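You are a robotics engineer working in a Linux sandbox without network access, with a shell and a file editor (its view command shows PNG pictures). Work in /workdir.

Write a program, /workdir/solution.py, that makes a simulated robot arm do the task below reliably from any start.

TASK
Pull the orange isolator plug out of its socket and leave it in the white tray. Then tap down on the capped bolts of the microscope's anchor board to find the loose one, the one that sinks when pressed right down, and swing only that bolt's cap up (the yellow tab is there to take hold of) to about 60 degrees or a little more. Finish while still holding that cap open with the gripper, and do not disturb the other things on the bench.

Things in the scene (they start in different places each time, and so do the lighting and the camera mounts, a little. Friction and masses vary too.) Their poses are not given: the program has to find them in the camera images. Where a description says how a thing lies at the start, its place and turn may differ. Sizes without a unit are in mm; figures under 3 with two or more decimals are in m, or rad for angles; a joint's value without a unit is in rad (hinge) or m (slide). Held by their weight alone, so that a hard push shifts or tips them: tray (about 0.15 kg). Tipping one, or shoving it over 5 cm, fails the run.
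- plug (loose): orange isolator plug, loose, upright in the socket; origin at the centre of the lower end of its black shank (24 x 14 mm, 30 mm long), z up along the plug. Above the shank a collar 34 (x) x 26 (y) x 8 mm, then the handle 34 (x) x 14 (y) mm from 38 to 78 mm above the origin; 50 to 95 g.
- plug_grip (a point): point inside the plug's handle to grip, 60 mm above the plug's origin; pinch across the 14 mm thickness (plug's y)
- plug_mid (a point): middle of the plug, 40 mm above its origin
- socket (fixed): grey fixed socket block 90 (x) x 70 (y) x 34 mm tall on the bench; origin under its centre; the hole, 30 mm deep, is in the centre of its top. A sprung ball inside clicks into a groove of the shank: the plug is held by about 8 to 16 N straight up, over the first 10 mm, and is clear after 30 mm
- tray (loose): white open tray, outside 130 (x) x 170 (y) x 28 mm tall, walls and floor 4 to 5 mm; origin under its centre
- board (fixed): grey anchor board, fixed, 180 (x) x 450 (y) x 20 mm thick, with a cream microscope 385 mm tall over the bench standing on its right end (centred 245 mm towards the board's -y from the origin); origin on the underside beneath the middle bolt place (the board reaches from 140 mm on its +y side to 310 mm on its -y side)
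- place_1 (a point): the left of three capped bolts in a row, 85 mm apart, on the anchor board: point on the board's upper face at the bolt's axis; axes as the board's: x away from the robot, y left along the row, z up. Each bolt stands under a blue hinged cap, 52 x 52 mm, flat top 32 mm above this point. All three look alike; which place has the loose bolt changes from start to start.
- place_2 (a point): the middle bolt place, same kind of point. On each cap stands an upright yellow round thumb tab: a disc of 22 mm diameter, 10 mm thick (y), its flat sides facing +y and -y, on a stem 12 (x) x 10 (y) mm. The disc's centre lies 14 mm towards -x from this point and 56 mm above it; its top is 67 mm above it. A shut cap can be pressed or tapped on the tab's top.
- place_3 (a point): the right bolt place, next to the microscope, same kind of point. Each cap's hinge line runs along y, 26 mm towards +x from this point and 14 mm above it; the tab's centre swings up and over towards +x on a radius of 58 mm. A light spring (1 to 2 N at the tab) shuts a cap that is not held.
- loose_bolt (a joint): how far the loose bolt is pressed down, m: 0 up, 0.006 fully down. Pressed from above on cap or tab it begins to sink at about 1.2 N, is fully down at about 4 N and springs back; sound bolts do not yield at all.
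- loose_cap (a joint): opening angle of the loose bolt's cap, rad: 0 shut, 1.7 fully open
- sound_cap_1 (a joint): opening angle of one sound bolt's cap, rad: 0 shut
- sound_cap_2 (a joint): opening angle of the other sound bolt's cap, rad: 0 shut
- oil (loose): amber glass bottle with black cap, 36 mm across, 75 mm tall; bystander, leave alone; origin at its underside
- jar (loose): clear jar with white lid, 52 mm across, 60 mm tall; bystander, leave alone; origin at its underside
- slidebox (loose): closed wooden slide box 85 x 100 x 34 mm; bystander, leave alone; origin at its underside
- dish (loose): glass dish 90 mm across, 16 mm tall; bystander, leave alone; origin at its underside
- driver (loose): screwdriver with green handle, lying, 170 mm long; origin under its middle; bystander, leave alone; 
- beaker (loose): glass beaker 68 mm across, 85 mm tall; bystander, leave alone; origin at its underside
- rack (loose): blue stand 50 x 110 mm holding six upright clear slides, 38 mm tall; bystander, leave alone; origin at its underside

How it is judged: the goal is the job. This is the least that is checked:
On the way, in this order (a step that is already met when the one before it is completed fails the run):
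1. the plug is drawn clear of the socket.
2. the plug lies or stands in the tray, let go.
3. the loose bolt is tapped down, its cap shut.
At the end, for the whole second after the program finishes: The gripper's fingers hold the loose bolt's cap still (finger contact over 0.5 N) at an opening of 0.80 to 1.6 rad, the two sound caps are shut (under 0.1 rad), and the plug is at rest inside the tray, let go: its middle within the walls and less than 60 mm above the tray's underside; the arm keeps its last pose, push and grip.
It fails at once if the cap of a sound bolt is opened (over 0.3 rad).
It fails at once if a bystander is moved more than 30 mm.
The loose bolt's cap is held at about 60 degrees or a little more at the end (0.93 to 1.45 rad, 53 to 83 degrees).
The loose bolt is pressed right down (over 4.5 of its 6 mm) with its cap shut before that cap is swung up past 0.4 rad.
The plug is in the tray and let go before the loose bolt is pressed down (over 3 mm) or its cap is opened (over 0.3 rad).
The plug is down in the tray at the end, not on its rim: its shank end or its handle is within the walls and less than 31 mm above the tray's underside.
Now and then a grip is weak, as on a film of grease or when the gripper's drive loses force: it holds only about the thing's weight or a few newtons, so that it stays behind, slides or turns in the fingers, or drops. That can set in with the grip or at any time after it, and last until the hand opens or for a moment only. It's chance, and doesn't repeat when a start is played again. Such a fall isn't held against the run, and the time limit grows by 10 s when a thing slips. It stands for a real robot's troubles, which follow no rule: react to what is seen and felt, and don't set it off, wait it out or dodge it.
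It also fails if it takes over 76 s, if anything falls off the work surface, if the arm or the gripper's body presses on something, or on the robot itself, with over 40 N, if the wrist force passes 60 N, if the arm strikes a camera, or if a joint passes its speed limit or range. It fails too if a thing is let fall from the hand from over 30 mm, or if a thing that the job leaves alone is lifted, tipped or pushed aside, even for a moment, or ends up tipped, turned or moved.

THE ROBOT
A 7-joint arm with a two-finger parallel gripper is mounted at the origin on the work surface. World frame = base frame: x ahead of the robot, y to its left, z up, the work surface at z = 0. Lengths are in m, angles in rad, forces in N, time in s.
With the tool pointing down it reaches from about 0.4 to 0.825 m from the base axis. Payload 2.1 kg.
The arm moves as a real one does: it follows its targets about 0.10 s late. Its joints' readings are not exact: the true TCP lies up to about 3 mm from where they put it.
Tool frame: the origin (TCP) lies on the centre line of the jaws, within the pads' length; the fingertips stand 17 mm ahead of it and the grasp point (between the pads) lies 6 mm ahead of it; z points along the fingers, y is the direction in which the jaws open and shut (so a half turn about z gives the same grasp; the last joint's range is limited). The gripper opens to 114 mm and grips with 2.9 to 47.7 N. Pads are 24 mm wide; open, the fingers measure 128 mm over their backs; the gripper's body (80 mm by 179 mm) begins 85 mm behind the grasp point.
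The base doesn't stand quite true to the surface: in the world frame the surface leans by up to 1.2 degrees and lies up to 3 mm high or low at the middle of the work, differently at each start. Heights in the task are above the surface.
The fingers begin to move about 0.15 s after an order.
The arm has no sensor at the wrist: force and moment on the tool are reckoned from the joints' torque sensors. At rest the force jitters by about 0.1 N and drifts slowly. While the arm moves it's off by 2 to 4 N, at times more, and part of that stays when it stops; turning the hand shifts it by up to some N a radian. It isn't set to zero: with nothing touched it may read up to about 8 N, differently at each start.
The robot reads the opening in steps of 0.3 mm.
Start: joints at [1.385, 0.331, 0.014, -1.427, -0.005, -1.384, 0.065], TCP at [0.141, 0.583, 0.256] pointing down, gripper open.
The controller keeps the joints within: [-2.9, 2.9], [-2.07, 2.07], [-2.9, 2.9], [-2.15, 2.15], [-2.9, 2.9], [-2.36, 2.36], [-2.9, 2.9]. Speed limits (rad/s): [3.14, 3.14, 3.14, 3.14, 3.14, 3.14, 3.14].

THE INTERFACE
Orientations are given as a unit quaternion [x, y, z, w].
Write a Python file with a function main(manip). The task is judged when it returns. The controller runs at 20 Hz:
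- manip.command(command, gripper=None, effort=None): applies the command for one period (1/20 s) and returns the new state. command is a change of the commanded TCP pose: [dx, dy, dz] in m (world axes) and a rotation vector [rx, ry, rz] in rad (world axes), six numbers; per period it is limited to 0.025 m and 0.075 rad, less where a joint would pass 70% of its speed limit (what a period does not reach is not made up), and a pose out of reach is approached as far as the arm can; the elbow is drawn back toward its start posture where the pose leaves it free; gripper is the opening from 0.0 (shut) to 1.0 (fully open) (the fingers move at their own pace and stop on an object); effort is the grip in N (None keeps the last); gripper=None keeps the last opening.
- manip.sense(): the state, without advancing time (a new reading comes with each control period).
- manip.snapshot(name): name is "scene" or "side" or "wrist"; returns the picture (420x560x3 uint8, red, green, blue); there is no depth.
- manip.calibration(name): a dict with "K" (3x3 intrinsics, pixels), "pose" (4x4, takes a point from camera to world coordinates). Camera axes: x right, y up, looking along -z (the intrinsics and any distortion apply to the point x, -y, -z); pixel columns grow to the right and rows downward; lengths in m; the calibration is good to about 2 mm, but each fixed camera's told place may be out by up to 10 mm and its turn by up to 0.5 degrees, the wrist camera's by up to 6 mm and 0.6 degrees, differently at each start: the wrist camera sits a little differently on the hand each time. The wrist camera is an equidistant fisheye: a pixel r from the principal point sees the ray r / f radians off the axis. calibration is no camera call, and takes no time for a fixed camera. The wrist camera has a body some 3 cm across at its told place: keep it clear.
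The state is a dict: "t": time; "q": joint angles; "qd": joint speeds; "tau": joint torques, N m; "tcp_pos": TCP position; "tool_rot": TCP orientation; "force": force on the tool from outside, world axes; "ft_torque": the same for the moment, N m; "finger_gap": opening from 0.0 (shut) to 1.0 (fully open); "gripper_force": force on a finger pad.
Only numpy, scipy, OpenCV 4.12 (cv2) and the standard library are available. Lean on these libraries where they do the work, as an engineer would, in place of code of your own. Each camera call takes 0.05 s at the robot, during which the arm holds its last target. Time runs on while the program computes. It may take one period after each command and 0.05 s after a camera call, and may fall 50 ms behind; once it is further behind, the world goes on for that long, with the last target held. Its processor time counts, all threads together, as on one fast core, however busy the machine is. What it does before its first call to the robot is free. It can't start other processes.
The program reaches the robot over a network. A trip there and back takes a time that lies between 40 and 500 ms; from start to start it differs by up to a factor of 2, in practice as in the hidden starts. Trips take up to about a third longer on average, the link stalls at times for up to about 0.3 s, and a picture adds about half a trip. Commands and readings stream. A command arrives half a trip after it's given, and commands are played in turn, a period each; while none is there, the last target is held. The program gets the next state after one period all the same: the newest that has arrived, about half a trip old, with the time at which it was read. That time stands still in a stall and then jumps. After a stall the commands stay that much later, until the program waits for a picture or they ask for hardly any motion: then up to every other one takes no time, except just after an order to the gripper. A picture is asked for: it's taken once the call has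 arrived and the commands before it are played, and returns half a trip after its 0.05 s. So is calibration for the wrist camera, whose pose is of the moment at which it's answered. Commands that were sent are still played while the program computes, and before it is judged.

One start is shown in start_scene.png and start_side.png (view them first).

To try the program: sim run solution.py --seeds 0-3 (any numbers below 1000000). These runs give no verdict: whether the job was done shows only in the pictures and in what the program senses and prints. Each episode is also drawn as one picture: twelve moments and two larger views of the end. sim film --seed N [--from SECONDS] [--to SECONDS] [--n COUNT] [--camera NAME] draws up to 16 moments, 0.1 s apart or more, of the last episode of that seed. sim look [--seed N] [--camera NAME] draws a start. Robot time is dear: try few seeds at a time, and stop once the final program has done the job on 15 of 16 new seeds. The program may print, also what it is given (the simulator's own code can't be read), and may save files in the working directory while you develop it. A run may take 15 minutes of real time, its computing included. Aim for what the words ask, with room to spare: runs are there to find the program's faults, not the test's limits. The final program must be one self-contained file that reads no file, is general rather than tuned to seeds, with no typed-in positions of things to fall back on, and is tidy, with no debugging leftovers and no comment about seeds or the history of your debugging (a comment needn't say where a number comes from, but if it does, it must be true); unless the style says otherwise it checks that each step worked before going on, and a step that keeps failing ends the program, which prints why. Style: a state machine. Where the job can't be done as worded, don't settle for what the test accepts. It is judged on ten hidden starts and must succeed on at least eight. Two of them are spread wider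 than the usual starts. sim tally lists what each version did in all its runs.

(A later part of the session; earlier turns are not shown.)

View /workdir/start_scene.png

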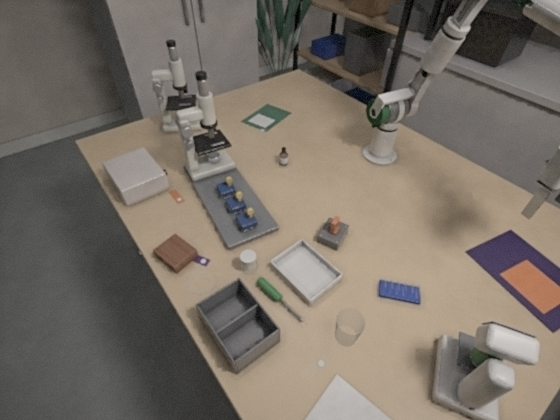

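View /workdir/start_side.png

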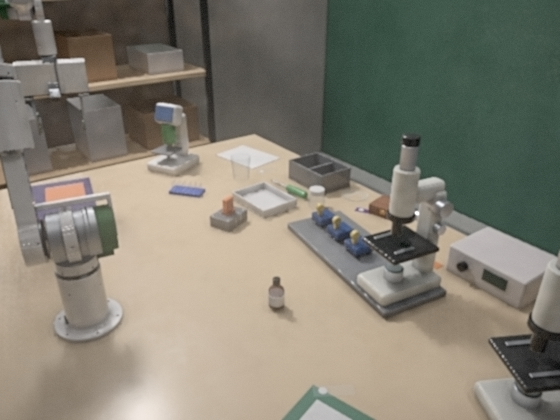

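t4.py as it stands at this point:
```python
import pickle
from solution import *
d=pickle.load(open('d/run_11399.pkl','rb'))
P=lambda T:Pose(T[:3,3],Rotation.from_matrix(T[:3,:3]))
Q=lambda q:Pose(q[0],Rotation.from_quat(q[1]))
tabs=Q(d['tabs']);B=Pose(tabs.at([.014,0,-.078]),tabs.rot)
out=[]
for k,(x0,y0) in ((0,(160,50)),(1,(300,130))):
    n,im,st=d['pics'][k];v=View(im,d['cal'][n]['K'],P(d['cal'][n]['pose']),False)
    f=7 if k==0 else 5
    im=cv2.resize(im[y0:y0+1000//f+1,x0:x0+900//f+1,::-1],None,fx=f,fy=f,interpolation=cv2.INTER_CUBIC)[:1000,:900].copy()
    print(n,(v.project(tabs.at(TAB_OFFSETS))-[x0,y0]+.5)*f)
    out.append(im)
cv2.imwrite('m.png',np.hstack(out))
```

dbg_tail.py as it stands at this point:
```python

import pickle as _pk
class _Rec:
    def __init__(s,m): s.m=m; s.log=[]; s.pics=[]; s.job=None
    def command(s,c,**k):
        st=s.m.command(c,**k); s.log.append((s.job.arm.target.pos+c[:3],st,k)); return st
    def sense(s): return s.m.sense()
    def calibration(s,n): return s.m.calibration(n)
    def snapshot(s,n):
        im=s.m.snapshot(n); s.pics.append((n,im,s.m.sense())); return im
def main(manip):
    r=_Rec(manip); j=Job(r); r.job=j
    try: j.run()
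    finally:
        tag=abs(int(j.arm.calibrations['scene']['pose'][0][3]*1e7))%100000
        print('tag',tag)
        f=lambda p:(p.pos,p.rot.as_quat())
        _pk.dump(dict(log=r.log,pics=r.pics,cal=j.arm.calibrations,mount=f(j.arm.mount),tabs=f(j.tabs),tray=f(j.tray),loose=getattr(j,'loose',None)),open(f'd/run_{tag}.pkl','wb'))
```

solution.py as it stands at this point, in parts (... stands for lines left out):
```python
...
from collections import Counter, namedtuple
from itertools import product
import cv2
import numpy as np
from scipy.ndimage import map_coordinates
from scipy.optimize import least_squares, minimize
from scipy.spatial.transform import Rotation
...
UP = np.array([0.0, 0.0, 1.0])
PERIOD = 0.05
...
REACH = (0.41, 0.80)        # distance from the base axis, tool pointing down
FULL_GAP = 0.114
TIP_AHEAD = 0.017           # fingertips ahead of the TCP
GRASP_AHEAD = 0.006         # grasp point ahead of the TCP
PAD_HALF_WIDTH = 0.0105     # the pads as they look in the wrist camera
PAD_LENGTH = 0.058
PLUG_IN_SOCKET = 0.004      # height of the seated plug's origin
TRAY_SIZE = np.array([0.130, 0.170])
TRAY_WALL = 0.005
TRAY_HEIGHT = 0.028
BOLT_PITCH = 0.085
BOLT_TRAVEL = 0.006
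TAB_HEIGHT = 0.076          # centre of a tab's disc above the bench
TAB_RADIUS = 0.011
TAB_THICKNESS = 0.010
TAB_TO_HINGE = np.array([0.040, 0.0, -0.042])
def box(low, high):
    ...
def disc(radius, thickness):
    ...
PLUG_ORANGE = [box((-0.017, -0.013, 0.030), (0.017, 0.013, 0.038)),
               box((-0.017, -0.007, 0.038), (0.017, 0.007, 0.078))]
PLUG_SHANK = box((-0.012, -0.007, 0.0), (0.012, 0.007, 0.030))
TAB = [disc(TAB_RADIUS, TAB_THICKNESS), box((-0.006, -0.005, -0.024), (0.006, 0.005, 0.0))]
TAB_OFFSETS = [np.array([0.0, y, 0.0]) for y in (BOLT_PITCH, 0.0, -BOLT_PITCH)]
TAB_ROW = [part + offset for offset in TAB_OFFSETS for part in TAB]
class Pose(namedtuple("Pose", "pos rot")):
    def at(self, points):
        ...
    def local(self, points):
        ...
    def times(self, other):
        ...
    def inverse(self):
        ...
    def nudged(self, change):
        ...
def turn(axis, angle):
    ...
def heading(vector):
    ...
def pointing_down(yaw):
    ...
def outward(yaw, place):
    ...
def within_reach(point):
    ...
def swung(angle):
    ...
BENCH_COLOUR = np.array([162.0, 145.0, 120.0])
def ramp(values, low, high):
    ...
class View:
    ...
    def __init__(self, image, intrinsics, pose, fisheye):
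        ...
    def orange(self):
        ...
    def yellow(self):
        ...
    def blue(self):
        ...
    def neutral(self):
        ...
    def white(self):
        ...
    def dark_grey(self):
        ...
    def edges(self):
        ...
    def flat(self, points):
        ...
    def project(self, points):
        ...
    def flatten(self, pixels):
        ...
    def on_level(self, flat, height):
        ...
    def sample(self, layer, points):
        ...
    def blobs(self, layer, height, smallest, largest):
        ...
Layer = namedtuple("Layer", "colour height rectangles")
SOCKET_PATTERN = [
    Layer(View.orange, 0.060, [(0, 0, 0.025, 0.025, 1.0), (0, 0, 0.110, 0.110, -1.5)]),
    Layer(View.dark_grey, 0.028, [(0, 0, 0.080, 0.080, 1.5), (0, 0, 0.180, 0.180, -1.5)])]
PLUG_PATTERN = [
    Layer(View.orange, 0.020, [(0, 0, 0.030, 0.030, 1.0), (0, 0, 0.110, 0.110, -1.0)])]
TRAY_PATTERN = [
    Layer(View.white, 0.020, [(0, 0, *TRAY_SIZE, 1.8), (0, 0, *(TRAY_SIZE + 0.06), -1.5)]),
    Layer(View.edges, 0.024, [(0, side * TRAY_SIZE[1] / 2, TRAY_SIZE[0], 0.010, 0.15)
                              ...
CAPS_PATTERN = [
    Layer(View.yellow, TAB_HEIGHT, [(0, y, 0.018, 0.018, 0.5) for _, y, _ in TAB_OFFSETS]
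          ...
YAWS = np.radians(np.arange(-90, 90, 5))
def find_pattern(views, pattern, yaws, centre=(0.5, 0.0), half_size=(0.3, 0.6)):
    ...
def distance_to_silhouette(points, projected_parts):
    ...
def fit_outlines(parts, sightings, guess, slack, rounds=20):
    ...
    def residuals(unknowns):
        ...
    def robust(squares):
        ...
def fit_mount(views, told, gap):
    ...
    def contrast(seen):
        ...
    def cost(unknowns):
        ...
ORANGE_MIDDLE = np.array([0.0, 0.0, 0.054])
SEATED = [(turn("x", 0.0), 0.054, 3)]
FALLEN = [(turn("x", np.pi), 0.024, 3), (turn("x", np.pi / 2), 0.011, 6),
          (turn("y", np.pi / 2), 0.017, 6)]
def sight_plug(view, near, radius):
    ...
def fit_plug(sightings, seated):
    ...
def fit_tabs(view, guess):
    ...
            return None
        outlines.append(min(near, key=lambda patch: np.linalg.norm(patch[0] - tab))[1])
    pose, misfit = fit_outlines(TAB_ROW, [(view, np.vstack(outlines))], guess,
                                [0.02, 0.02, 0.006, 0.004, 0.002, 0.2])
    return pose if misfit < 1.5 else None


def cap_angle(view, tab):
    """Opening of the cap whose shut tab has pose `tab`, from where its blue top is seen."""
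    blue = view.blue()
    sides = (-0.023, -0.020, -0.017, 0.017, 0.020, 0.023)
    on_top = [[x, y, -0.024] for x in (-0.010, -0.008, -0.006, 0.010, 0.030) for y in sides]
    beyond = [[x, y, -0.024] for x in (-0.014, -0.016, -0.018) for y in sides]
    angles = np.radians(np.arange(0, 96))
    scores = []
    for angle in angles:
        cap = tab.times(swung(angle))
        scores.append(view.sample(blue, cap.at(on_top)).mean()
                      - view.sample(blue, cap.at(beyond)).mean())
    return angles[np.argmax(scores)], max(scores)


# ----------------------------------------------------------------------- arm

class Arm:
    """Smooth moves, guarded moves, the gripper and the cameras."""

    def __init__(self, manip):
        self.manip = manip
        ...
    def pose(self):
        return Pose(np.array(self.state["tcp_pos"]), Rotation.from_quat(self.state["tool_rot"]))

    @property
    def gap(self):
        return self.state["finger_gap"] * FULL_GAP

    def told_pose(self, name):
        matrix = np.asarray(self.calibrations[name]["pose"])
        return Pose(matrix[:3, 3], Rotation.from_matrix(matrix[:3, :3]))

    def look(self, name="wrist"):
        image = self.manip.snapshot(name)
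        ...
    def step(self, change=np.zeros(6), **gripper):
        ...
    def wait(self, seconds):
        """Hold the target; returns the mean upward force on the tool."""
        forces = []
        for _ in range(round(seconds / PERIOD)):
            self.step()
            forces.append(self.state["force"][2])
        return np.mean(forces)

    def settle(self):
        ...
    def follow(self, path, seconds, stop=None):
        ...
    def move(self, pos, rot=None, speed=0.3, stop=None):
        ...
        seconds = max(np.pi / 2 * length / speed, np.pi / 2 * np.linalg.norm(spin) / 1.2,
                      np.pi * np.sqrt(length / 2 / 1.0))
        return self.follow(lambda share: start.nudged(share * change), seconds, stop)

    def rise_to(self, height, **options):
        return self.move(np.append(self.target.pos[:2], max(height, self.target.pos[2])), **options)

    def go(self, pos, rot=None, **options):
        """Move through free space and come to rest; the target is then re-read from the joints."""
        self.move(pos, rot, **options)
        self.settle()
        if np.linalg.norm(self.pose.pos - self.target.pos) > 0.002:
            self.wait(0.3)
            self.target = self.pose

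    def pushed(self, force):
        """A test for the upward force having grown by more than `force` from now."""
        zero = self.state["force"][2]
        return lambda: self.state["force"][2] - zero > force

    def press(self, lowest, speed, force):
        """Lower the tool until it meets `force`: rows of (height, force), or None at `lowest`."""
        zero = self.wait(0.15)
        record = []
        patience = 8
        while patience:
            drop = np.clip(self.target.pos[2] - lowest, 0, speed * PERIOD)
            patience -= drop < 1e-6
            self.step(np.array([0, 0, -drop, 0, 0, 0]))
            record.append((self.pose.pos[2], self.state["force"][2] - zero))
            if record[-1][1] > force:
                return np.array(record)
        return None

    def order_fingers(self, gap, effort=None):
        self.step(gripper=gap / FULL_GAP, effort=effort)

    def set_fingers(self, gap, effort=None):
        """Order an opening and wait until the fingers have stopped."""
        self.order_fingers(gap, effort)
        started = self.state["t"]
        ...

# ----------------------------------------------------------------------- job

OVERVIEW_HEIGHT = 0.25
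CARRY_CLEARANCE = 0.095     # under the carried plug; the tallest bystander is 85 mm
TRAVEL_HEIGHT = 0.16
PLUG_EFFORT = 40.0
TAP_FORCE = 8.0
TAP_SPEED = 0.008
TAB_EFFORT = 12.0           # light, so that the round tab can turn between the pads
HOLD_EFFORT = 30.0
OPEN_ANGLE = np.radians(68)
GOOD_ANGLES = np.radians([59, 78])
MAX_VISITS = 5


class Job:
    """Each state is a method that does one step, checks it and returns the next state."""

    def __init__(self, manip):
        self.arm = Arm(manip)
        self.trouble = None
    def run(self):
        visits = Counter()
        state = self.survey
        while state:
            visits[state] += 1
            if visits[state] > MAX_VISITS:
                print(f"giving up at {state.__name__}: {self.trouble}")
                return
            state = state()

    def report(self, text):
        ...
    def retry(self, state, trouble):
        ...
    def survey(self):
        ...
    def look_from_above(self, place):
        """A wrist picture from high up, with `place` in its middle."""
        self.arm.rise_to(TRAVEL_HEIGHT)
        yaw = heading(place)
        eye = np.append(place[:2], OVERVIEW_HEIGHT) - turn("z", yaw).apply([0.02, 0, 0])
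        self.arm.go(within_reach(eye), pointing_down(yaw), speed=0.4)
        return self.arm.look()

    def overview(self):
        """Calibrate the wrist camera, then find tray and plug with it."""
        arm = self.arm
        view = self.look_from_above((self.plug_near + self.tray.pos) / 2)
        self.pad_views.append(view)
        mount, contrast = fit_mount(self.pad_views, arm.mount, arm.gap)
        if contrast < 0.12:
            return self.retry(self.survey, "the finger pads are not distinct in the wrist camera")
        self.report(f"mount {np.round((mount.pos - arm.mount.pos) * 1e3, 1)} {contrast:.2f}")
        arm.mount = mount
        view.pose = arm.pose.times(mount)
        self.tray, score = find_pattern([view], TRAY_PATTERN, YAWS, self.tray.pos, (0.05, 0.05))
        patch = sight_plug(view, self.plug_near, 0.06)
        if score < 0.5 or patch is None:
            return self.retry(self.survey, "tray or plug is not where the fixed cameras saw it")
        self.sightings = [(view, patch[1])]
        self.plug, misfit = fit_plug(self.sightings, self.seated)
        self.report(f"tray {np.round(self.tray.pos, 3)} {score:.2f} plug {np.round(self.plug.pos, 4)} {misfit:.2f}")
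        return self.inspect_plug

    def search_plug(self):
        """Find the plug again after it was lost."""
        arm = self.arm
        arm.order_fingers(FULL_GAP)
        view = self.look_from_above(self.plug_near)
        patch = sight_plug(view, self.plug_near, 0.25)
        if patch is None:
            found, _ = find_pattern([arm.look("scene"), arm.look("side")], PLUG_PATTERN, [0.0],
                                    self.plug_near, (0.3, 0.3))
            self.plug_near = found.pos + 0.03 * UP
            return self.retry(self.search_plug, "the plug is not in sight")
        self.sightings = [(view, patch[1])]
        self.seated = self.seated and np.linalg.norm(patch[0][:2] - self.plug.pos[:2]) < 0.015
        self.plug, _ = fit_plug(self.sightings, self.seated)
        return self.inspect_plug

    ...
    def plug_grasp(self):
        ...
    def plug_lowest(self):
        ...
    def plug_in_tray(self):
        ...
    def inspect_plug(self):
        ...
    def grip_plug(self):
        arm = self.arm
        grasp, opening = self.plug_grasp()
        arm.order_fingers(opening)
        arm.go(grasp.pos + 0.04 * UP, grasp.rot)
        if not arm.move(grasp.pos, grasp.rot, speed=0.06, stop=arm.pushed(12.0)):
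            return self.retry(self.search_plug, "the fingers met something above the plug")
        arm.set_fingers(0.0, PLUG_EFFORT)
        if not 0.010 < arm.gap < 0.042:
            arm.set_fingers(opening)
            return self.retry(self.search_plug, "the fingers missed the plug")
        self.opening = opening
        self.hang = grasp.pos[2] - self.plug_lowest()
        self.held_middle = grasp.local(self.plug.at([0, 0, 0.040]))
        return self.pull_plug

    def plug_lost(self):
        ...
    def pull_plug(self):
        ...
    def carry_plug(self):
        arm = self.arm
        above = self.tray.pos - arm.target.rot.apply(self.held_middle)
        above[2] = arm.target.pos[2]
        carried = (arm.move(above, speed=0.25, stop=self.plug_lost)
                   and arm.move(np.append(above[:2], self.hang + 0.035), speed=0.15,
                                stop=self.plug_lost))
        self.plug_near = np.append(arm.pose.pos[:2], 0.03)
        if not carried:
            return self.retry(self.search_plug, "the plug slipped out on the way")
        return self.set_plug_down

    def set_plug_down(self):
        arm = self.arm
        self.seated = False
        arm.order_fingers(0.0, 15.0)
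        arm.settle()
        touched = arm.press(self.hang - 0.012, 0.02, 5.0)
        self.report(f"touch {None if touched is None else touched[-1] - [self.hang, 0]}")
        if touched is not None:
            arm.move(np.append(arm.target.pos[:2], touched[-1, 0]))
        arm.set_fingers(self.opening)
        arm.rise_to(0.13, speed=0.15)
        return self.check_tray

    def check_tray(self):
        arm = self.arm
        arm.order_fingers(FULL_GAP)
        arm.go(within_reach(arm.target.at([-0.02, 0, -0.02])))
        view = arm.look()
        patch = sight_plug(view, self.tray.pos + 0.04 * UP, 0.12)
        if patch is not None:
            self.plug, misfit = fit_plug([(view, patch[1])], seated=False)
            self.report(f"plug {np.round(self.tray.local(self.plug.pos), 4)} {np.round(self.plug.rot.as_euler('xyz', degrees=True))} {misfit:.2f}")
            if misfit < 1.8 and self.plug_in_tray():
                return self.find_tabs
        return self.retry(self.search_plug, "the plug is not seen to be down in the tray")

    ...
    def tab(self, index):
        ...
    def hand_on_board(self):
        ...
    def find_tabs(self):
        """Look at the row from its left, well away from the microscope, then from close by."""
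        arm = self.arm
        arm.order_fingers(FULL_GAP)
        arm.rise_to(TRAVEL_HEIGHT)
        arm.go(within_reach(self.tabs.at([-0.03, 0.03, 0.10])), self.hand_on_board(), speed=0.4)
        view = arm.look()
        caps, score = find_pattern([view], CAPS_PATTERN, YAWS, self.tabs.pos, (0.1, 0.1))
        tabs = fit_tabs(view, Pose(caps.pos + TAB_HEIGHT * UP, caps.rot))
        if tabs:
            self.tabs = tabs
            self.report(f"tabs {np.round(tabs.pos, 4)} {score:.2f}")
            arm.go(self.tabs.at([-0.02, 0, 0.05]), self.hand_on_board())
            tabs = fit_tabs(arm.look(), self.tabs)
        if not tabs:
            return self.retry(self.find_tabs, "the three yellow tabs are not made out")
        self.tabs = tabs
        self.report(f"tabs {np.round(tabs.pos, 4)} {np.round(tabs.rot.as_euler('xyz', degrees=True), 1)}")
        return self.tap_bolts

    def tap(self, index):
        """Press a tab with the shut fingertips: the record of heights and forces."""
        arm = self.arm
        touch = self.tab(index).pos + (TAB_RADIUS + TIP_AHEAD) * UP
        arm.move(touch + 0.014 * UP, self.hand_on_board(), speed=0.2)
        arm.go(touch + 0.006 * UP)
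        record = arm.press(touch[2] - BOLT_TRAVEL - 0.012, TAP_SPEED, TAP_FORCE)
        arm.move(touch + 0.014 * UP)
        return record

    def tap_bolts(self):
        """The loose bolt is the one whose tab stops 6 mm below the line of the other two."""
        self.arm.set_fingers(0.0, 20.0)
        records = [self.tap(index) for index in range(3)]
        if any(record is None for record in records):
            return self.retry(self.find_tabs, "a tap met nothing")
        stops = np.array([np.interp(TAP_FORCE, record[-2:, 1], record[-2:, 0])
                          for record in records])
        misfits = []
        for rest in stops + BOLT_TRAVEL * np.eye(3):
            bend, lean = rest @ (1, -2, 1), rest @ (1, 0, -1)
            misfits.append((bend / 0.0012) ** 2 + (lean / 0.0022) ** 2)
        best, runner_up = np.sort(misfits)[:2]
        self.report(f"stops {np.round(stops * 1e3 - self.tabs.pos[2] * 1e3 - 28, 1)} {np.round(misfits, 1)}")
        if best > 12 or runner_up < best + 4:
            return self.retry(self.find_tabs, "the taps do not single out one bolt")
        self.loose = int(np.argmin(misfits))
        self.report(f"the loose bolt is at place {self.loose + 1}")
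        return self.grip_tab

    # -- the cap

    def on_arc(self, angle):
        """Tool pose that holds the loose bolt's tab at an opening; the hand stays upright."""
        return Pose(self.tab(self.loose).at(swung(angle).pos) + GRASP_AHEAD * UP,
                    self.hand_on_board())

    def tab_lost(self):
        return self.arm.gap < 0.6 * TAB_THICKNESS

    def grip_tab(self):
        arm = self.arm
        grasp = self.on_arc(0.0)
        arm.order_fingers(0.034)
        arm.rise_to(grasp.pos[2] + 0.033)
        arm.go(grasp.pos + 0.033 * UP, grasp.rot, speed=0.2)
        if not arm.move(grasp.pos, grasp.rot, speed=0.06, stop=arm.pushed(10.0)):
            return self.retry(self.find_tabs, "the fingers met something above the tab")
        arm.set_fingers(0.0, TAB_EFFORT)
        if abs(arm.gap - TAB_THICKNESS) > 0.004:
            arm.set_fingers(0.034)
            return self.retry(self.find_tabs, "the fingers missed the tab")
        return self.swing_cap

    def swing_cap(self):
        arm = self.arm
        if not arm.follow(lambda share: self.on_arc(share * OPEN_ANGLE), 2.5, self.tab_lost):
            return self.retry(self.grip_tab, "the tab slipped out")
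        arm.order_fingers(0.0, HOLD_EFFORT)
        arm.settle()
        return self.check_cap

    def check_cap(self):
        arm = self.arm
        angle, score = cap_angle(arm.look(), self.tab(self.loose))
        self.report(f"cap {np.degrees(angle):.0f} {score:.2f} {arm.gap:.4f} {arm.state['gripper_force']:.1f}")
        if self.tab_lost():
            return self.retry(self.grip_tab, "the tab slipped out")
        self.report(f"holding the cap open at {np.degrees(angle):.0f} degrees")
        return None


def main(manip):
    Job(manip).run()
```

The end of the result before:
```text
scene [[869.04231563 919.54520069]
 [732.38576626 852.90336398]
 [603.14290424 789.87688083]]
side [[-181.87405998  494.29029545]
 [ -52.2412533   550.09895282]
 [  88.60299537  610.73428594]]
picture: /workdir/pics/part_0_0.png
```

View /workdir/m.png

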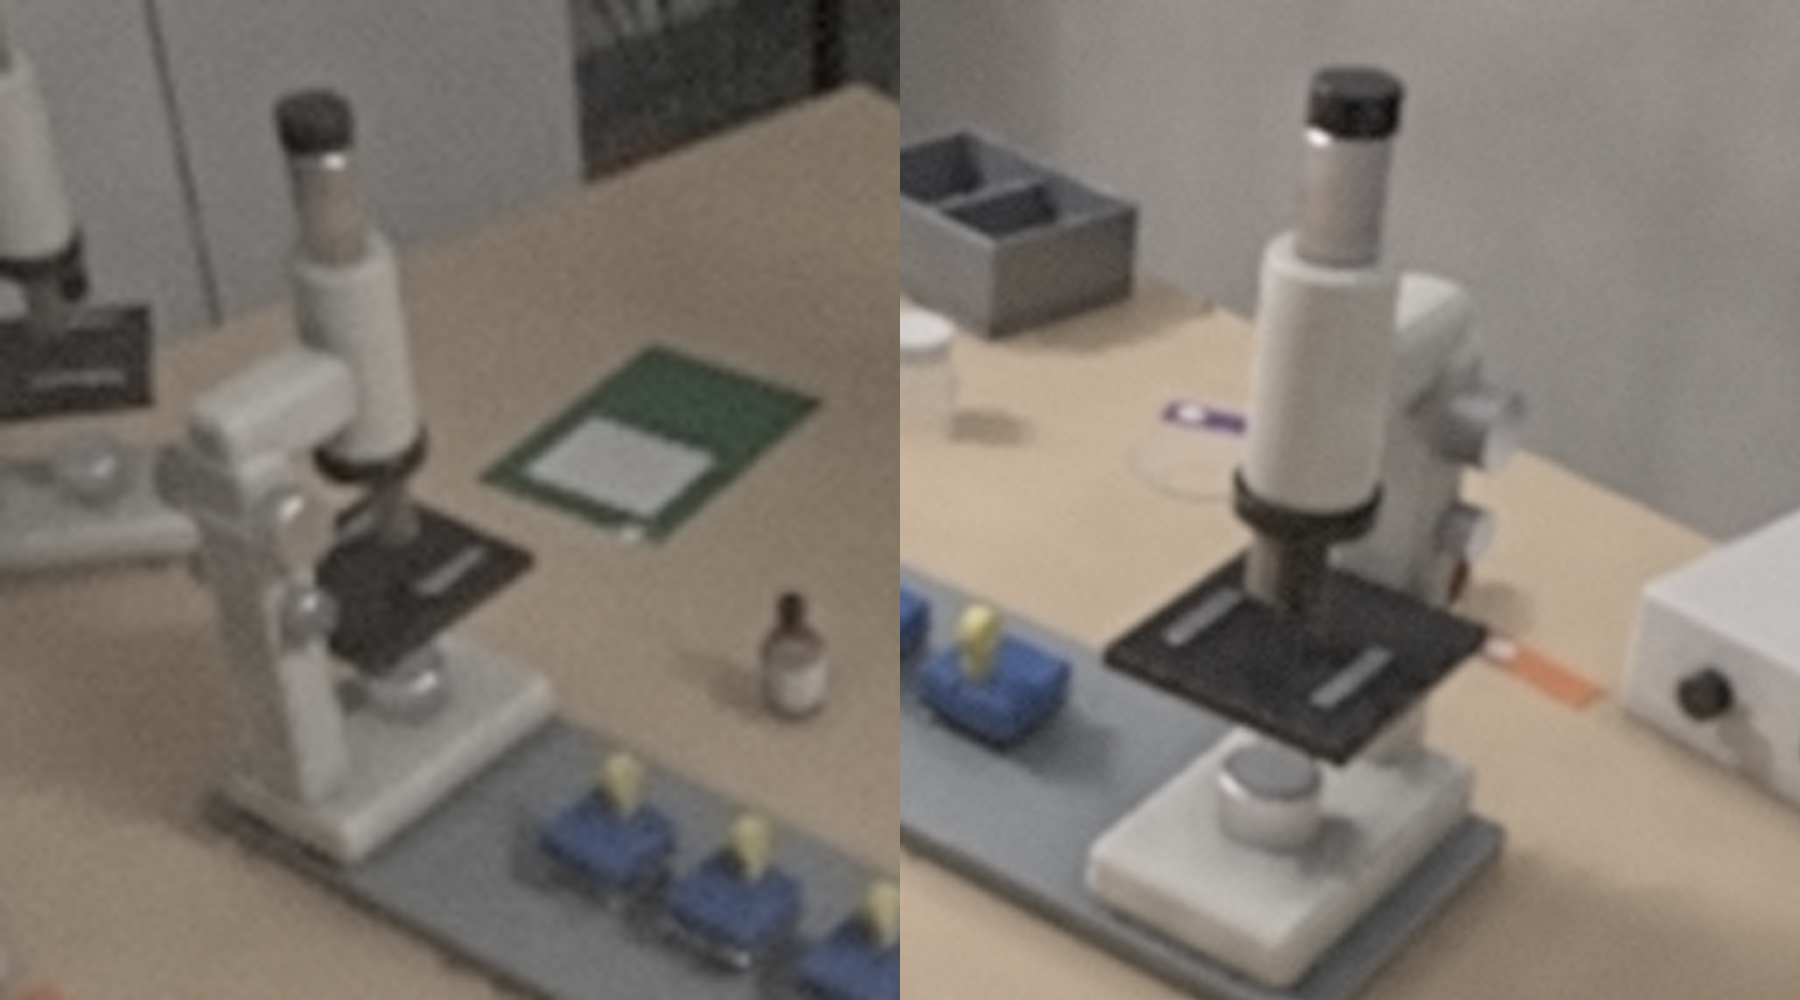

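```bash
cd /workdir; cat >> t4.py <<'E'
V=[View(d['pics'][k][1],d['cal'][n]['K'],P(d['cal'][n]['pose']),False) for k,n in enumerate(['scene','side'])]
def px(a,b): return [(np.array(a)-[18,-5])/7-.5+[160,50],(np.array(b)-[-9.6,19.3])/5-.5+[300,130]]
for n,a,b in [('stage-x+y',(533,556),(206,652)),('stage-x-y',(400,490),(437,748)),('top',(315,105),(455,85)),('knob-y',(165,480),(608,428)),('base-x+y',(552,685),(188,850))]:
    o=px(a,b);r=least_squares(lambda X:np.r_[V[0].project(B.at(X))-o[0],V[1].project(B.at(X))-o[1]],[0,-.2,.1]);print(n,np.round(r.x*1e3),np.round(r.fun,1))
E
python3 t4.py
```

```text
scene [[869.04231563 919.54520069]
 [732.38576626 852.90336398]
 [603.14290424 789.87688083]]
side [[-181.87405998  494.29029545]
 [ -52.2412533   550.09895282]
 [  88.60299537  610.73428594]]
stage-x+y [ -77. -193.  141.] [-0.1 -0.  -0.   0. ]
stage-x-y [ -79. -299.  142.] [-1.5 -0.3 -0.8  0.2]
top [ -29. -251.  385.] [ 0.1  0.   0.  -0. ]
knob-y [  67. -290.  222.] [ 1.1  0.4  0.7 -0.3]
base-x+y [ -86. -198.   48.] [ 0.1  0.   0.1 -0. ]
```

```bash
cd /workdir; cat > kin.py <<'E'
import pickle,numpy as np
from scipy.spatial.transform import Rotation as R
from scipy.optimize import least_squares
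np.set_printoptions(precision=3,suppress=True,linewidth=160)
d=pickle.load(open('d/run_11399.pkl','rb'));S=[s for _,s,_ in d['log']][::5]
Q=np.array([s['q'] for s in S]);P=np.array([s['tcp_pos'] for s in S]);Z=R.from_quat([s['tool_rot'] for s in S])
def fk(Q,x):
    r=R.identity(len(Q));p=np.zeros((len(Q),3))
    for i,(a,sg,t) in enumerate(zip('zyzyzyz',[1,1,1,-1,1,-1,1],[[0,0,x[0]],[0,0,0],[x[1],0,x[2]],[x[3],0,x[4]],[0,0,0],[x[5],0,x[6]],[0,0,0]])):
        r=r*R.from_euler(a,sg*Q[:,i]);p=p+r.apply(t)
    return p,r
f=least_squares(lambda x:(fk(Q,x)[0]-P).ravel(),[.3,0,.4,0,.4,0,.3]);print(f.x,np.abs(f.fun).max());off=(fk(Q,f.x)[1].inv()*Z);print(off[[0,50,100]].as_euler('xyz'))
for tab,yaw in (((.40,-.05),0),((.43,0),.4),((.47,-.1),0),((.55,-.1),-.5),((.62,-.2),.3),((.68,-.2),0)):
  for tilt,dx in ((-25,0),(-15,0),(0,0),(35,.062),(45,.062),(55,.062)):
    rot=R.from_euler('z',yaw)*R.from_euler('y',tilt,degrees=True)*R.from_euler('x',np.pi);p=np.r_[tab,.08]+R.from_euler('z',yaw).apply([dx,0,0])
    def res(q):
        a,b=fk(q[None],f.x);return np.r_[a[0]-p,(b[0]*off[0]*rot.inv()).as_rotvec(),q[2]*.01]
    g=least_squares(res,[0,.3,0,-1.8,0,-1,0]);print(tab,yaw,tilt,g.x,round(g.cost,5))
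print('taps');
for _,s,_ in d['log']:
    if 28.5<s['t']<31 or 33.9<s['t']<35.1: print(round(s['t'],2),round(s['tcp_pos'][2]*1e3,2),round(s['force'][2],1),round(s['gripper_force'],2))
E
python3 kin.py
```

```text
[ 0.782 -0.021  0.444  0.064  0.444 -0.059  0.814] 0.04060046360379488
[[-0.     0.     3.142]
 [ 0.    -0.     3.142]
 [ 0.     0.     3.142]]
(0.4, -0.05) 0 -25 [-0.533 -0.824  0.    -2.895  0.333 -0.717 -0.746] 0.0
(0.4, -0.05) 0 -15 [-0.23  -0.271  0.    -2.602  0.111 -0.558 -0.317] 0.0
(0.4, -0.05) 0 0 [-0.124  0.138 -0.    -2.117 -0.    -0.886 -0.124] 0.0
(0.4, -0.05) 0 35 [-0.052  1.461 -0.    -0.125 -0.036 -2.166 -0.063] 0.0
(0.4, -0.05) 0 45 [-0.046  1.678 -0.022  0.19  -0.024 -2.388 -0.065] 0.00401
(0.4, -0.05) 0 55 [-0.042  1.738 -0.04   0.19  -0.011 -2.453 -0.061] 0.01718
(0.43, 0) 0.4 -25 [-0.664 -0.146 -0.    -2.658  0.787 -0.549 -1.729] 0.0
(0.43, 0) 0.4 -15 [-0.276 -0.11  -0.    -2.484  0.299 -0.582 -0.911] 0.0
(0.43, 0) 0.4 0 [ 0.     0.192  0.    -2.054  0.    -0.895 -0.4  ] 0.0
(0.43, 0) 0.4 35 [ 0.226  1.559  0.     0.068 -0.128 -2.251 -0.224] 0.0
(0.43, 0) 0.4 45 [ 0.245  1.677 -0.08   0.19  -0.07  -2.375 -0.213] 0.0046
(0.43, 0) 0.4 55 [ 0.261  1.737 -0.118  0.19  -0.051 -2.44  -0.206] 0.01817
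(0.47, -0.1) 0 -25 [-0.389 -0.083 -0.    -2.683  0.88  -0.21  -1.226] 0.0
(0.47, -0.1) 0 -15 [-0.334 -0.018  0.    -2.426  0.181 -0.492 -0.483] 0.0
(0.47, -0.1) 0 0 [-0.21   0.288  0.    -1.931  0.    -0.922 -0.21 ] 0.0
(0.47, -0.1) 0 35 [-0.097  1.606 -0.026  0.19  -0.046 -2.303 -0.126] 0.0013
(0.47, -0.1) 0 45 [-0.087  1.659 -0.06   0.19  -0.023 -2.37  -0.118] 0.01126
(0.47, -0.1) 0 55 [-0.078  1.715 -0.077  0.19  -0.018 -2.439 -0.116] 0.03029
(0.55, -0.1) -0.5 -25 [ 0.08   0.124  0.    -2.462 -0.915 -0.297  1.429] 0.0
(0.55, -0.1) -0.5 -15 [-0.03   0.167 -0.    -2.227 -0.236 -0.526  0.661] 0.0
(0.55, -0.1) -0.5 0 [-0.18   0.43   0.    -1.729 -0.    -0.982  0.32 ] 0.0
(0.55, -0.1) -0.5 35 [-0.339  1.595  0.062  0.19   0.055 -2.276  0.204] 0.00581
(0.55, -0.1) -0.5 45 [-0.357  1.644  0.094  0.19   0.045 -2.346  0.197] 0.02136
(0.55, -0.1) -0.5 55 [-0.372  1.697  0.122  0.19   0.039 -2.418  0.197] 0.0458
(0.62, -0.2) 0.3 -25 [-0.723  0.365 -0.    -2.094  0.733 -0.57  -1.627] 0.0
(0.62, -0.2) 0.3 -15 [-0.532  0.384 -0.    -1.912  0.305 -0.69  -1.053] 0.0
(0.62, -0.2) 0.3 0 [-0.312  0.596 -0.    -1.469 -0.    -1.077 -0.612] 0.0
(0.62, -0.2) 0.3 35 [-0.031  1.591 -0.14   0.19  -0.092 -2.226 -0.412] 0.01101
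(0.62, -0.2) 0.3 45 [ 0.004  1.639 -0.2    0.19  -0.078 -2.296 -0.4  ] 0.02956
(0.62, -0.2) 0.3 55 [ 0.034  1.693 -0.255  0.19  -0.07  -2.368 -0.399] 0.05634
(0.68, -0.2) 0 -25 [-0.444  0.363  0.    -2.158  0.696 -0.287 -1.083] 0.0
(0.68, -0.2) 0 -15 [-0.387  0.423 -0.    -1.873  0.171 -0.61  -0.516] 0.0
(0.68, -0.2) 0 0 [-0.286  0.702  0.    -1.29  -0.    -1.149 -0.286] 0.0
(0.68, -0.2) 0 35 [-0.16   1.573 -0.09   0.19  -0.024 -2.224 -0.199] 0.02644
(0.68, -0.2) 0 45 [-0.143  1.615 -0.121  0.191 -0.018 -2.302 -0.196] 0.05462
(0.68, -0.2) 0 55 [-0.127  1.661 -0.138  0.19  -0.026 -2.381 -0.202] 0.09166
taps
28.67 110.98 -2.6 0.0
28.74 110.97 -2.4 0.0
28.77 110.97 -2.5 0.0
28.83 110.82 -3.0 0.0
28.89 110.36 -2.3 0.0
28.95 109.88 -2.0 0.0
28.99 109.54 -2.2 0.0
29.05 109.07 -2.5 0.0
29.08 108.8 -2.1 0.0
29.13 108.4 -1.7 0.0
29.2 107.86 -2.1 0.0
29.23 107.66 -2.5 0.0
29.3 107.06 -2.8 0.0
29.34 106.73 -2.1 0.0
29.4 106.35 -1.7 0.63
29.44 106.19 -1.7 0.65
29.48 105.97 -1.8 0.69
29.52 105.6 -1.4 0.77
29.6 105.0 -1.6 0.89
29.64 104.66 -1.9 0.95
29.7 104.18 -1.9 1.05
29.73 103.91 -1.1 1.1
29.8 103.36 -0.5 1.21
29.83 103.09 -0.4 1.27
29.9 102.55 -0.3 1.38
29.95 102.14 0.5 1.46
30.0 101.74 0.6 1.54
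30.04 101.4 1.0 1.6
30.1 100.93 1.4 1.7
30.14 100.6 2.2 1.77
30.15 100.53 1.9 1.78
30.15 100.53 1.9 1.78
30.15 100.53 1.9 1.78
30.34 99.65 6.5 4.19
30.4 99.52 8.0 5.04
30.43 99.45 9.0 5.51
30.5 99.31 10.9 6.46
30.55 99.21 12.4 7.18
30.59 99.13 13.7 7.79
30.65 99.01 15.4 8.63
30.7 98.91 17.2 9.36
30.73 98.89 17.5 9.52
30.8 98.93 16.4 9.01
30.84 99.4 9.2 5.34
30.88 100.31 1.0 1.73
30.93 103.02 -2.4 1.1
30.97 106.0 -4.7 0.53
33.93 108.15 -1.3 0.0
34.0 107.43 -2.1 0.0
34.05 106.93 -2.1 0.0
34.08 106.61 -2.0 0.0
34.14 106.07 -1.5 0.0
34.17 105.77 -1.4 0.0
34.23 105.46 -0.4 0.86
34.29 105.35 0.9 1.44
34.34 105.24 2.1 2.13
34.39 105.14 3.4 2.86
34.39 105.14 3.4 2.86
34.39 105.14 3.4 2.86
34.39 105.14 3.4 2.86
34.59 104.82 9.5 5.52
34.65 104.73 11.8 6.34
34.68 104.68 13.4 6.81
34.74 104.6 14.6 7.63
34.79 104.53 15.8 8.34
34.83 104.48 17.2 8.93
34.9 104.39 18.7 9.89
34.93 104.34 19.5 10.37
34.99 104.31 19.9 10.66
35.04 104.33 19.6 10.47
35.09 104.77 9.1 5.81
```

```bash
cd /workdir; sed -i 's/\[\[0,0,x\[0\]\],\[0,0,0\],\[x\[1\],0,x\[2\]\],\[x\[3\],0,x\[4\]\],\[0,0,0\],\[x\[5\],0,x\[6\]\],\[0,0,0\]\]/[[0,0,x[0]],[x[7],x[8],x[2]],[x[1],x[9],0],[x[3],x[10],x[4]],[x[6],x[11],0],[x[5],x[12],.32],[0,0,0]]/; s/\[.3,0,.4,0,.4,0,.3\]/[.3,0,.4,0,.4,0,0,0,0,0,0,0,0]/; /^print(.taps/,$d' kin.py; sed -i 's/lambda x:(fk(Q,x)\[0\]-P).ravel()/lambda x:np.r_[(fk(Q,x)[0]-P).ravel(),x*1e-4]/' kin.py; python3 kin.py
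```

```text
[ 0.21   0.     0.475 -0.     0.452 -0.     0.    -0.     0.066 -0.034 -0.034 -0.018 -0.018] 4.7502407844189803e-05
[[-0.     0.     3.142]
 [ 0.    -0.     3.142]
 [ 0.     0.     3.142]]
(0.4, -0.05) 0 -25 [-0.049 -0.126  0.    -2.454  0.057 -0.378 -0.097] 0.0
(0.4, -0.05) 0 -15 [-0.041 -0.047 -0.    -2.33   0.019 -0.596 -0.055] 0.0
(0.4, -0.05) 0 0 [-0.033  0.104  0.    -2.144  0.    -0.894 -0.033] 0.0
(0.4, -0.05) 0 35 [-0.02   0.616 -0.    -1.558 -0.012 -1.578 -0.017] 0.0
(0.4, -0.05) 0 45 [-0.019  0.733 -0.    -1.444 -0.014 -1.749 -0.016] 0.0
(0.4, -0.05) 0 55 [-0.018  0.849  0.    -1.34  -0.016 -1.913 -0.016] 0.0
(0.43, 0) 0.4 -25 [-0.062 -0.033  0.    -2.343  0.426 -0.473 -0.808] 0.0
(0.43, 0) 0.4 -15 [ 0.012  0.026 -0.    -2.247  0.167 -0.632 -0.511] 0.0
(0.43, 0) 0.4 0 [ 0.086  0.156  0.    -2.083 -0.    -0.903 -0.314] 0.0
(0.43, 0) 0.4 35 [ 0.2    0.643 -0.    -1.519 -0.114 -1.581 -0.166] 0.0
(0.43, 0) 0.4 45 [ 0.212  0.759 -0.    -1.407 -0.135 -1.751 -0.158] 0.0
(0.43, 0) 0.4 55 [ 0.221  0.873 -0.    -1.303 -0.156 -1.914 -0.156] 0.0
(0.47, -0.1) 0 -25 [-0.187  0.05   0.    -2.276  0.206 -0.393 -0.36 ] 0.0
(0.47, -0.1) 0 -15 [-0.16   0.116 -0.    -2.156  0.072 -0.612 -0.214] 0.0
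(0.47, -0.1) 0 0 [-0.133  0.25  -0.    -1.963  0.    -0.928 -0.133] 0.0
(0.47, -0.1) 0 35 [-0.088  0.752  0.    -1.319 -0.051 -1.679 -0.077] 0.0
(0.47, -0.1) 0 45 [-0.083  0.873 -0.    -1.185 -0.061 -1.867 -0.077] 0.0
(0.47, -0.1) 0 55 [-0.079  0.993  0.    -1.058 -0.073 -2.048 -0.079] 0.0
(0.55, -0.1) -0.5 -25 [-0.005  0.209 -0.    -2.141 -0.481 -0.448  0.895] 0.0
(0.55, -0.1) -0.5 -15 [-0.05   0.267 -0.    -1.987 -0.185 -0.66   0.583] 0.0
(0.55, -0.1) -0.5 0 [-0.114  0.392 -0.    -1.764 -0.    -0.985  0.386] 0.0
(0.55, -0.1) -0.5 35 [-0.231  0.905 -0.    -1.02   0.157 -1.808  0.259] 0.0
(0.55, -0.1) -0.5 45 [-0.245  1.038 -0.    -0.844  0.199 -2.02   0.27 ] 0.0
(0.55, -0.1) -0.5 55 [-0.256  1.179  0.    -0.661  0.254 -2.232  0.3  ] 0.0
(0.62, -0.2) 0.3 -25 [-0.394  0.407  0.    -1.787  0.46  -0.655 -1.02 ] 0.0
(0.62, -0.2) 0.3 -15 [-0.332  0.452  0.    -1.685  0.214 -0.803 -0.765] 0.0
(0.62, -0.2) 0.3 0 [-0.255  0.56   0.    -1.502 -0.    -1.08  -0.555] 0.0
(0.62, -0.2) 0.3 35 [-0.106  1.087  0.    -0.702 -0.243 -1.915 -0.422] 0.0
(0.62, -0.2) 0.3 45 [-0.089  1.264  0.    -0.438 -0.328 -2.161 -0.469] 0.0
(0.62, -0.2) 0.3 55 [-0.099  1.457  0.358 -0.107 -0.83  -2.454 -0.592] 4e-05
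(0.68, -0.2) 0 -25 [-0.29   0.466 -0.    -1.713  0.232 -0.554 -0.462] 0.0
(0.68, -0.2) 0 -15 [-0.265  0.531 -0.    -1.569  0.095 -0.791 -0.323] 0.0
(0.68, -0.2) 0 0 [-0.234  0.67   0.    -1.318 -0.    -1.154 -0.234] 0.0
(0.68, -0.2) 0 35 [-0.314  1.328  1.199 -0.208 -1.254 -2.334 -0.162] 0.00031
(0.68, -0.2) 0 45 [-0.34   1.548 -1.571  0.213  1.444 -2.358 -0.185] 0.00173
(0.68, -0.2) 0 55 [-0.338  1.583 -1.68   0.21   1.497 -2.47  -0.216] 0.00402
```

```bash
cd /workdir; python3 - <<'E'
s=open('solution.py').read()
def rep(a,b):
    global s
    assert s.count(a)==1,a
    s=s.replace(a,b)
def between(a,b,new):
    global s
    i=s.index(a);j=s.index(b,i);s=s[:i]+new+s[j:]
between('def cap_angle','# ----------------------------------------------------------------------- arm','''def cap_angle(view, tab):
    """Opening of the cap whose shut tab has pose `tab`, from the edges of its blue top.

    Only the strips that show beside the fingers are used. Returns (angle, contrast).
    """
    strips = (-0.023, -0.020, -0.017, 0.017, 0.020, 0.023)
    inside = [[x, y, -0.024] for x in (-0.011, -0.0095, -0.008, 0.014, 0.036, 0.039) for y in strips]
    outside = [[x, y, -0.024] for x in (-0.013, -0.0145, -0.016) for y in strips]
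    blue = view.blue()
    angles = np.radians(np.arange(0, 96, 0.5))
    caps = [tab.times(swung(angle)) for angle in angles]
    scores = (view.sample(blue, np.array([cap.at(inside) for cap in caps])).mean(axis=1)
              - view.sample(blue, np.array([cap.at(outside) for cap in caps])).mean(axis=1))
    return angles[np.argmax(scores)], scores.max()


''')
between('    def go(self','    def order_fingers','''    def go(self, pos, rot=None, **options):
        """Move through free space and come to rest."""
        self.move(pos, rot, **options)
        self.settle()
        if np.linalg.norm(self.pose.pos - self.target.pos) > 0.003:
            self.resync()

    def resync(self):
        """Commands are relative: at rest, take the joints' reading as the commanded pose."""
        self.wait(0.3)
        self.target = self.pose

    def pushed(self, force):
        """A test for the upward force having grown by more than `force` from now."""
        zero = self.state["force"][2]
        return lambda: self.state["force"][2] - zero > force

    def lower_until(self, felt, lowest, speed):
        """Creep down until felt() or to height `lowest`; returns the states on the way."""
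        states = []
        patience = 10
        while patience and not felt():
            drop = np.clip(self.target.pos[2] - lowest, 0, speed * PERIOD)
            patience -= drop < 1e-6
            self.step(np.array([0, 0, -drop, 0, 0, 0]))
            states.append(self.state)
        return states

''')
rep('''        """Hold the target; returns the mean upward force on the tool."""
        forces = []
        for _ in range(round(seconds / PERIOD)):
            self.step()
            forces.append(self.state["force"][2])
        return np.mean(forces)
''','''        for _ in range(round(seconds / PERIOD)):
            self.step()
''')
rep('''    def told_pose(''','''    @property
    def pad_force(self):
        return self.state["gripper_force"]

    def told_pose(''')
between('TAP_FORCE = 8.0','MAX_VISITS','''TAP_SPEED = 0.008
TAP_PAD_FORCE = 4.0         # on each of the two fingertips; the bolt is right down at 4 N in all
TAB_EFFORT = 12.0           # light, so that the round tab can turn a little between the pads
HOLD_EFFORT = 30.0
HAND_TURN = np.radians(46)  # the part of the swing that the hand turns along with the cap
GOAL_ANGLE = np.radians(66)
ANGLE_TOLERANCE = np.radians(6)
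''')
rep("        return self.inspect_plug\n\n    def search_plug","        arm.resync()\n        return self.inspect_plug\n\n    def search_plug")
rep('''        arm.order_fingers(FULL_GAP)
        view = self.look_from_above(self.plug_near)
''','''        view = self.look_from_above(self.plug_near)
        tray, score = find_pattern([view], TRAY_PATTERN, YAWS, self.tray.pos, (0.04, 0.04))
        if score > 0.9:
            self.tray = tray
''')
rep('''        self.arm.rise_to(TRAVEL_HEIGHT)
        yaw''','''        self.arm.rise_to(TRAVEL_HEIGHT)
        self.arm.order_fingers(FULL_GAP)
        yaw''')
rep('''        self.opening = opening
''','''        if arm.pad_force < PLUG_EFFORT / 2:
            arm.set_fingers(opening)
            arm.rise_to(grasp.pos[2] + 0.04)
            return self.retry(self.grip_plug, "the grip on the plug is weak")
        self.opening = opening
''')
rep("self.hang + 0.035","self.hang + 0.042")
between("        touched = arm.press","        arm.set_fingers(self.opening)",'''        landed = arm.pushed(5.0)
        arm.lower_until(lambda: landed() or self.plug_lost(), self.hang - 0.010, 0.025)
        self.report(f"touch {arm.pose.pos[2] - self.hang:.4f} {landed()}")
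        arm.move(np.append(arm.target.pos[:2], arm.pose.pos[2]))
''')
rep('''        arm.order_fingers(FULL_GAP)
        arm.rise_to(TRAVEL_HEIGHT)
''','''        arm.rise_to(TRAVEL_HEIGHT)
        arm.order_fingers(FULL_GAP)
''')
between("    def tap(self","def main",'''    def tap(self, index):
        """Press a tab with the shut fingertips.

        Returns how far it sank between first touch and hard stop, and the height of the
        tab's centre at first touch; None if no hard stop was met.
        """
        arm = self.arm
        touch = self.tab(index).pos + (TAB_RADIUS + TIP_AHEAD) * UP
        arm.move(touch + 0.014 * UP, self.hand_on_board(), speed=0.2)
        arm.go(touch + 0.005 * UP)
        blocked = arm.pushed(12.0)
        states = arm.lower_until(lambda: arm.pad_force > TAP_PAD_FORCE or blocked(),
                                 touch[2] - BOLT_TRAVEL - 0.010, TAP_SPEED)
        stopped = arm.pad_force > TAP_PAD_FORCE or blocked()
        arm.move(touch + 0.014 * UP)
        heights = [state["tcp_pos"][2] for state in states if state["gripper_force"] > 0.2]
        if not (stopped and heights):
            return None
        return heights[0] - heights[-1], heights[-1] - TAB_RADIUS - TIP_AHEAD

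    def tap_bolts(self):
        """Tap one bolt after the other until one sinks."""
        self.arm.set_fingers(0.0, 20.0)
        for index in range(3):
            result = self.tap(index)
            if result is None:
                return self.retry(self.find_tabs, f"the tap at place {index + 1} met nothing")
            sink, pressed_height = result
            self.report(f"the bolt at place {index + 1} gives by {sink * 1000:.1f} mm")
            if abs(sink - BOLT_TRAVEL) < 0.003:
                self.loose = index
                self.loose_height = pressed_height + BOLT_TRAVEL + 0.001
                self.report(f"height {self.loose_height - self.tab(index).pos[2]:.4f}")
                return self.grip_tab
        return self.retry(self.find_tabs, "no bolt sank")

    # -- the cap

    def loose_tab(self):
        """Pose of the loose bolt's shut tab, at the height that the tap measured."""
        tab = self.tab(self.loose)
        return Pose(np.append(tab.pos[:2], self.loose_height), tab.rot)

    def on_arc(self, angle):
        """Tool pose that holds the loose bolt's tab at an opening.

        The hand turns along with the cap. Far from the base it starts leaning back,
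        which keeps the end of the swing within reach.
        """
        tab = self.loose_tab()
        first_lean = np.interp(np.hypot(*tab.pos[:2]), (0.46, 0.66), (0.0, -0.32))
        lean = first_lean + HAND_TURN * min(angle / GOAL_ANGLE, 1.0)
        rot = tab.rot * turn("y", lean) * turn("x", np.pi)
        return Pose(tab.at(swung(angle).pos) - rot.apply([0, 0, GRASP_AHEAD]), rot)

    def tab_lost(self):
        return self.arm.gap < 0.6 * TAB_THICKNESS

    def swing_to(self, angle):
        """Follow the tab's arc to an opening. False if the tab slipped out."""
        start = self.arc_angle

        def path(share):
            self.arc_angle = start + share * (angle - start)
            return self.on_arc(self.arc_angle)

        return self.arm.follow(path, 0.6 + 1.6 * abs(angle - start), self.tab_lost)

    def grip_tab(self):
        arm = self.arm
        grasp = self.on_arc(0.0)
        above = grasp.at([0, 0, -0.035])
        arm.order_fingers(TAB_OPENING)
        arm.rise_to(above[2])
        arm.go(above, grasp.rot, speed=0.2)
        if not arm.move(grasp.pos, speed=0.06, stop=arm.pushed(10.0)):
            return self.retry(self.find_tabs, "the fingers met something above the tab")
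        arm.set_fingers(0.0, TAB_EFFORT)
        if abs(arm.gap - TAB_THICKNESS) > 0.004:
            arm.set_fingers(TAB_OPENING)
            return self.retry(self.find_tabs, "the fingers missed the tab")
        self.arc_angle = 0.0
        if arm.pad_force < TAB_EFFORT / 2:
            return self.retry(self.release_cap, "the grip on the tab is weak")
        return self.swing_cap

    def swing_cap(self):
        if not self.swing_to(GOAL_ANGLE):
            return self.retry(self.release_cap, "the tab slipped out")
        return self.check_cap

    def check_cap(self):
        """Grip harder, and see that the cap stands still at the right opening."""
        arm = self.arm
        arm.order_fingers(0.0, HOLD_EFFORT)
        arm.settle()
        before, _ = cap_angle(arm.look(), self.loose_tab())
        arm.wait(0.4)
        angle, contrast = cap_angle(arm.look(), self.loose_tab())
        self.report(f"cap {np.degrees(before):.1f} {np.degrees(angle):.1f} {contrast:.2f} {arm.gap:.4f} {arm.pad_force:.1f}")
        if self.tab_lost() or arm.pad_force < HOLD_EFFORT / 2:
            return self.retry(self.release_cap, "the grip on the tab gave way")
        if abs(angle - before) > np.radians(3) or abs(angle - self.arc_angle) > np.radians(12):
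            return self.retry(self.release_cap, "the tab has slid between the pads")
        if abs(angle - GOAL_ANGLE) > ANGLE_TOLERANCE:
            self.swing_to(self.arc_angle + GOAL_ANGLE - angle)
            return self.retry(self.check_cap, f"the cap stood at {np.degrees(angle):.0f} degrees")
        self.report(f"done: holding the cap open at {np.degrees(angle):.0f} degrees")
        return None

    def release_cap(self):
        """Bring a cap that is still held most of the way down, and let go for a fresh grip."""
        if not self.tab_lost():
            self.arm.order_fingers(0.0, TAB_EFFORT)
            self.swing_to(min(self.arc_angle, np.radians(15)))
        self.arm.set_fingers(TAB_OPENING)
        return self.grip_tab


''')
rep("HOLD_EFFORT = 30.0\n","HOLD_EFFORT = 30.0\nTAB_OPENING = 0.034\n")
rep('''        Returns how far it sank between first touch and hard stop, and the height of the
        tab's centre at first touch; None''','''        Returns how far it sank between first touch and hard stop, and the height of the
        tab's centre at that stop; None''')
open('solution.py','w').write(s)
t=open('dbg_tail.py').read()
t=t.replace("    finally:\n","    finally:\n        r.snapshot('side'); r.snapshot('scene')\n").replace("loose=getattr(j,'loose',None)","loose=f(j.loose_tab()) if hasattr(j,'loose') else None")
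open('dbg_tail.py','w').write(t)
E
cat solution.py dbg_tail.py > dbg.py; sim run dbg.py --seeds 1,4,8 || sim run dbg.py --seeds 1-3
```

```text
seed 1: stopped at 76.00 s: out of time (76.0 s, 0.6 s of it while the program computed)
  peaks (forces smoothed over 0.04 s; joint_speed as a share of its limit): {'wrist_N': 21.31, 'joint_speed': 0.4}
  printed:
      0.6 s  scores 0.91 0.88 1.03
      4.5 s  mount [3.5 2.4 1.2] 0.63
      4.5 s  tray [0.51  0.165 0.   ] 1.32 plug [0.4844 0.34   0.0039] 0.38
      7.1 s  plug [0.4848 0.3402 0.0051] [-0.  1. -9.] 0.38
     15.7 s  touch 0.0042 True
     18.4 s  plug [-0.0031  0.0013 -0.0074] [  1.   1. -10.] 0.43
     21.6 s  tabs [ 0.4909 -0.1457  0.0806] 1.68
     23.1 s  tabs [ 0.4908 -0.1459  0.08  ] [ -0.    0.  -21.1]
     27.8 s  the bolt at place 1 gives by 0.4 mm
     31.3 s  the bolt at place 2 gives by 0.4 mm
     35.5 s  the bolt at place 3 gives by 6.3 mm
     35.5 s  height -0.0013
     42.3 s  cap 22.5 22.5 0.66 0.0101 30.0
     42.3 s  the tab has slid between the pads
     52.1 s  cap 22.5 22.5 0.66 0.0101 30.0
     52.1 s  the tab has slid between the pads
     62.1 s  cap 22.5 22.5 0.66 0.0101 30.0
     62.1 s  the tab has slid between the pads
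     71.8 s  cap 22.5 22.5 0.66 0.0101 30.0
     71.8 s  the tab has slid between the pads
seed 4: ran (83.38 s, 0.62 s of it while the program computed)
  peaks (forces smoothed over 0.04 s; joint_speed as a share of its limit): {'wrist_N': 15.94, 'joint_speed': 0.31}
  printed:
      0.4 s  scores 0.83 1.08 0.58
      4.5 s  mount [-0.5 -1.5 -3.9] 0.43
      4.5 s  tray [0.62 0.36 0.  ] 1.32 plug [0.5887 0.2008 0.0047] 0.26
      7.3 s  plug [0.5899 0.2041 0.0107] [1. 0. 8.] 0.51
     14.8 s  touch 0.0146 True
     17.4 s  plug [-0.0003 -0.0002 -0.0014] [1. 1. 7.] 0.33
     20.0 s  tabs [ 0.5149 -0.0124  0.0834] 1.33
     21.4 s  tabs [ 0.5153 -0.0126  0.0831] [  0.2   0.1 -22.4]
     26.0 s  the bolt at place 1 gives by 0.4 mm
     29.3 s  the bolt at place 2 gives by 0.4 mm
     33.3 s  the bolt at place 3 gives by 6.7 mm
     33.3 s  height -0.0015
     39.8 s  cap 22.0 22.0 0.56 0.0101 30.0
     39.8 s  the tab has slid between the pads
     49.8 s  cap 23.0 23.0 0.55 0.0101 30.0
     49.8 s  the tab has slid between the pads
     59.4 s  cap 22.5 22.5 0.56 0.0101 30.0
     59.4 s  the tab has slid between the pads
     69.0 s  cap 23.0 23.0 0.55 0.0101 30.0
     69.0 s  the tab has slid between the pads
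     79.0 s  cap 23.0 23.0 0.55 0.0101 30.0
     79.0 s  the tab has slid between the pads
    giving up at grip_tab: the tab has slid between the pads
    tag 64394
seed 8: stopped at 86.00 s: out of time (86.0 s, 0.57 s of it while the program computed)
  peaks (forces smoothed over 0.04 s; joint_speed as a share of its limit): {'wrist_N': 24.28, 'joint_speed': 0.3}
  printed:
      0.7 s  scores 0.75 0.81 0.74
      4.9 s  mount [2.1 1.7 1.6] 0.68
      4.9 s  tray [0.58  0.235 0.   ] 1.35 plug [0.3622 0.2879 0.0044] 0.76
      6.9 s  plug [ 0.3577  0.2896 -0.0013] [ 1. -1. 18.] 0.83
     16.3 s  touch 0.0015 True
     19.5 s  plug [-0.0012 -0.0007 -0.0091] [ 2. -1. 16.] 0.63
     22.7 s  tabs [ 0.4648 -0.0991  0.0792] 1.67
     24.1 s  tabs [ 0.4647 -0.0994  0.0779] [  0.    0.  -21.8]
     28.9 s  the bolt at place 1 gives by 0.4 mm
     32.3 s  the bolt at place 2 gives by 0.5 mm
     36.1 s  the bolt at place 3 gives by 6.5 mm
     36.1 s  height 0.0001
     43.2 s  cap 28.0 28.0 0.68 0.0101 30.0
     43.2 s  the tab has slid between the pads
     53.2 s  cap 28.0 28.0 0.68 0.0101 30.0
     53.2 s  the tab has slid between the pads
     63.3 s  cap 27.5 27.5 0.67 0.0101 30.0
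     63.3 s  the tab has slid between the pads
     73.1 s  cap 27.5 27.5 0.67 0.0101 30.0
     73.1 s  the tab has slid between the pads
     82.8 s  cap 27.5 27.5 0.67 0.0101 30.0
     82.8 s  the tab has slid between the pads
    giving up at grip_tab: the tab has slid between the pads
seed 1 drawn, picture: /workdir/pics/film_6_1.png
seed 4 drawn, picture: /workdir/pics/film_6_4.png
seed 8 drawn, picture: /workdir/pics/film_6_8.png
3 run
```

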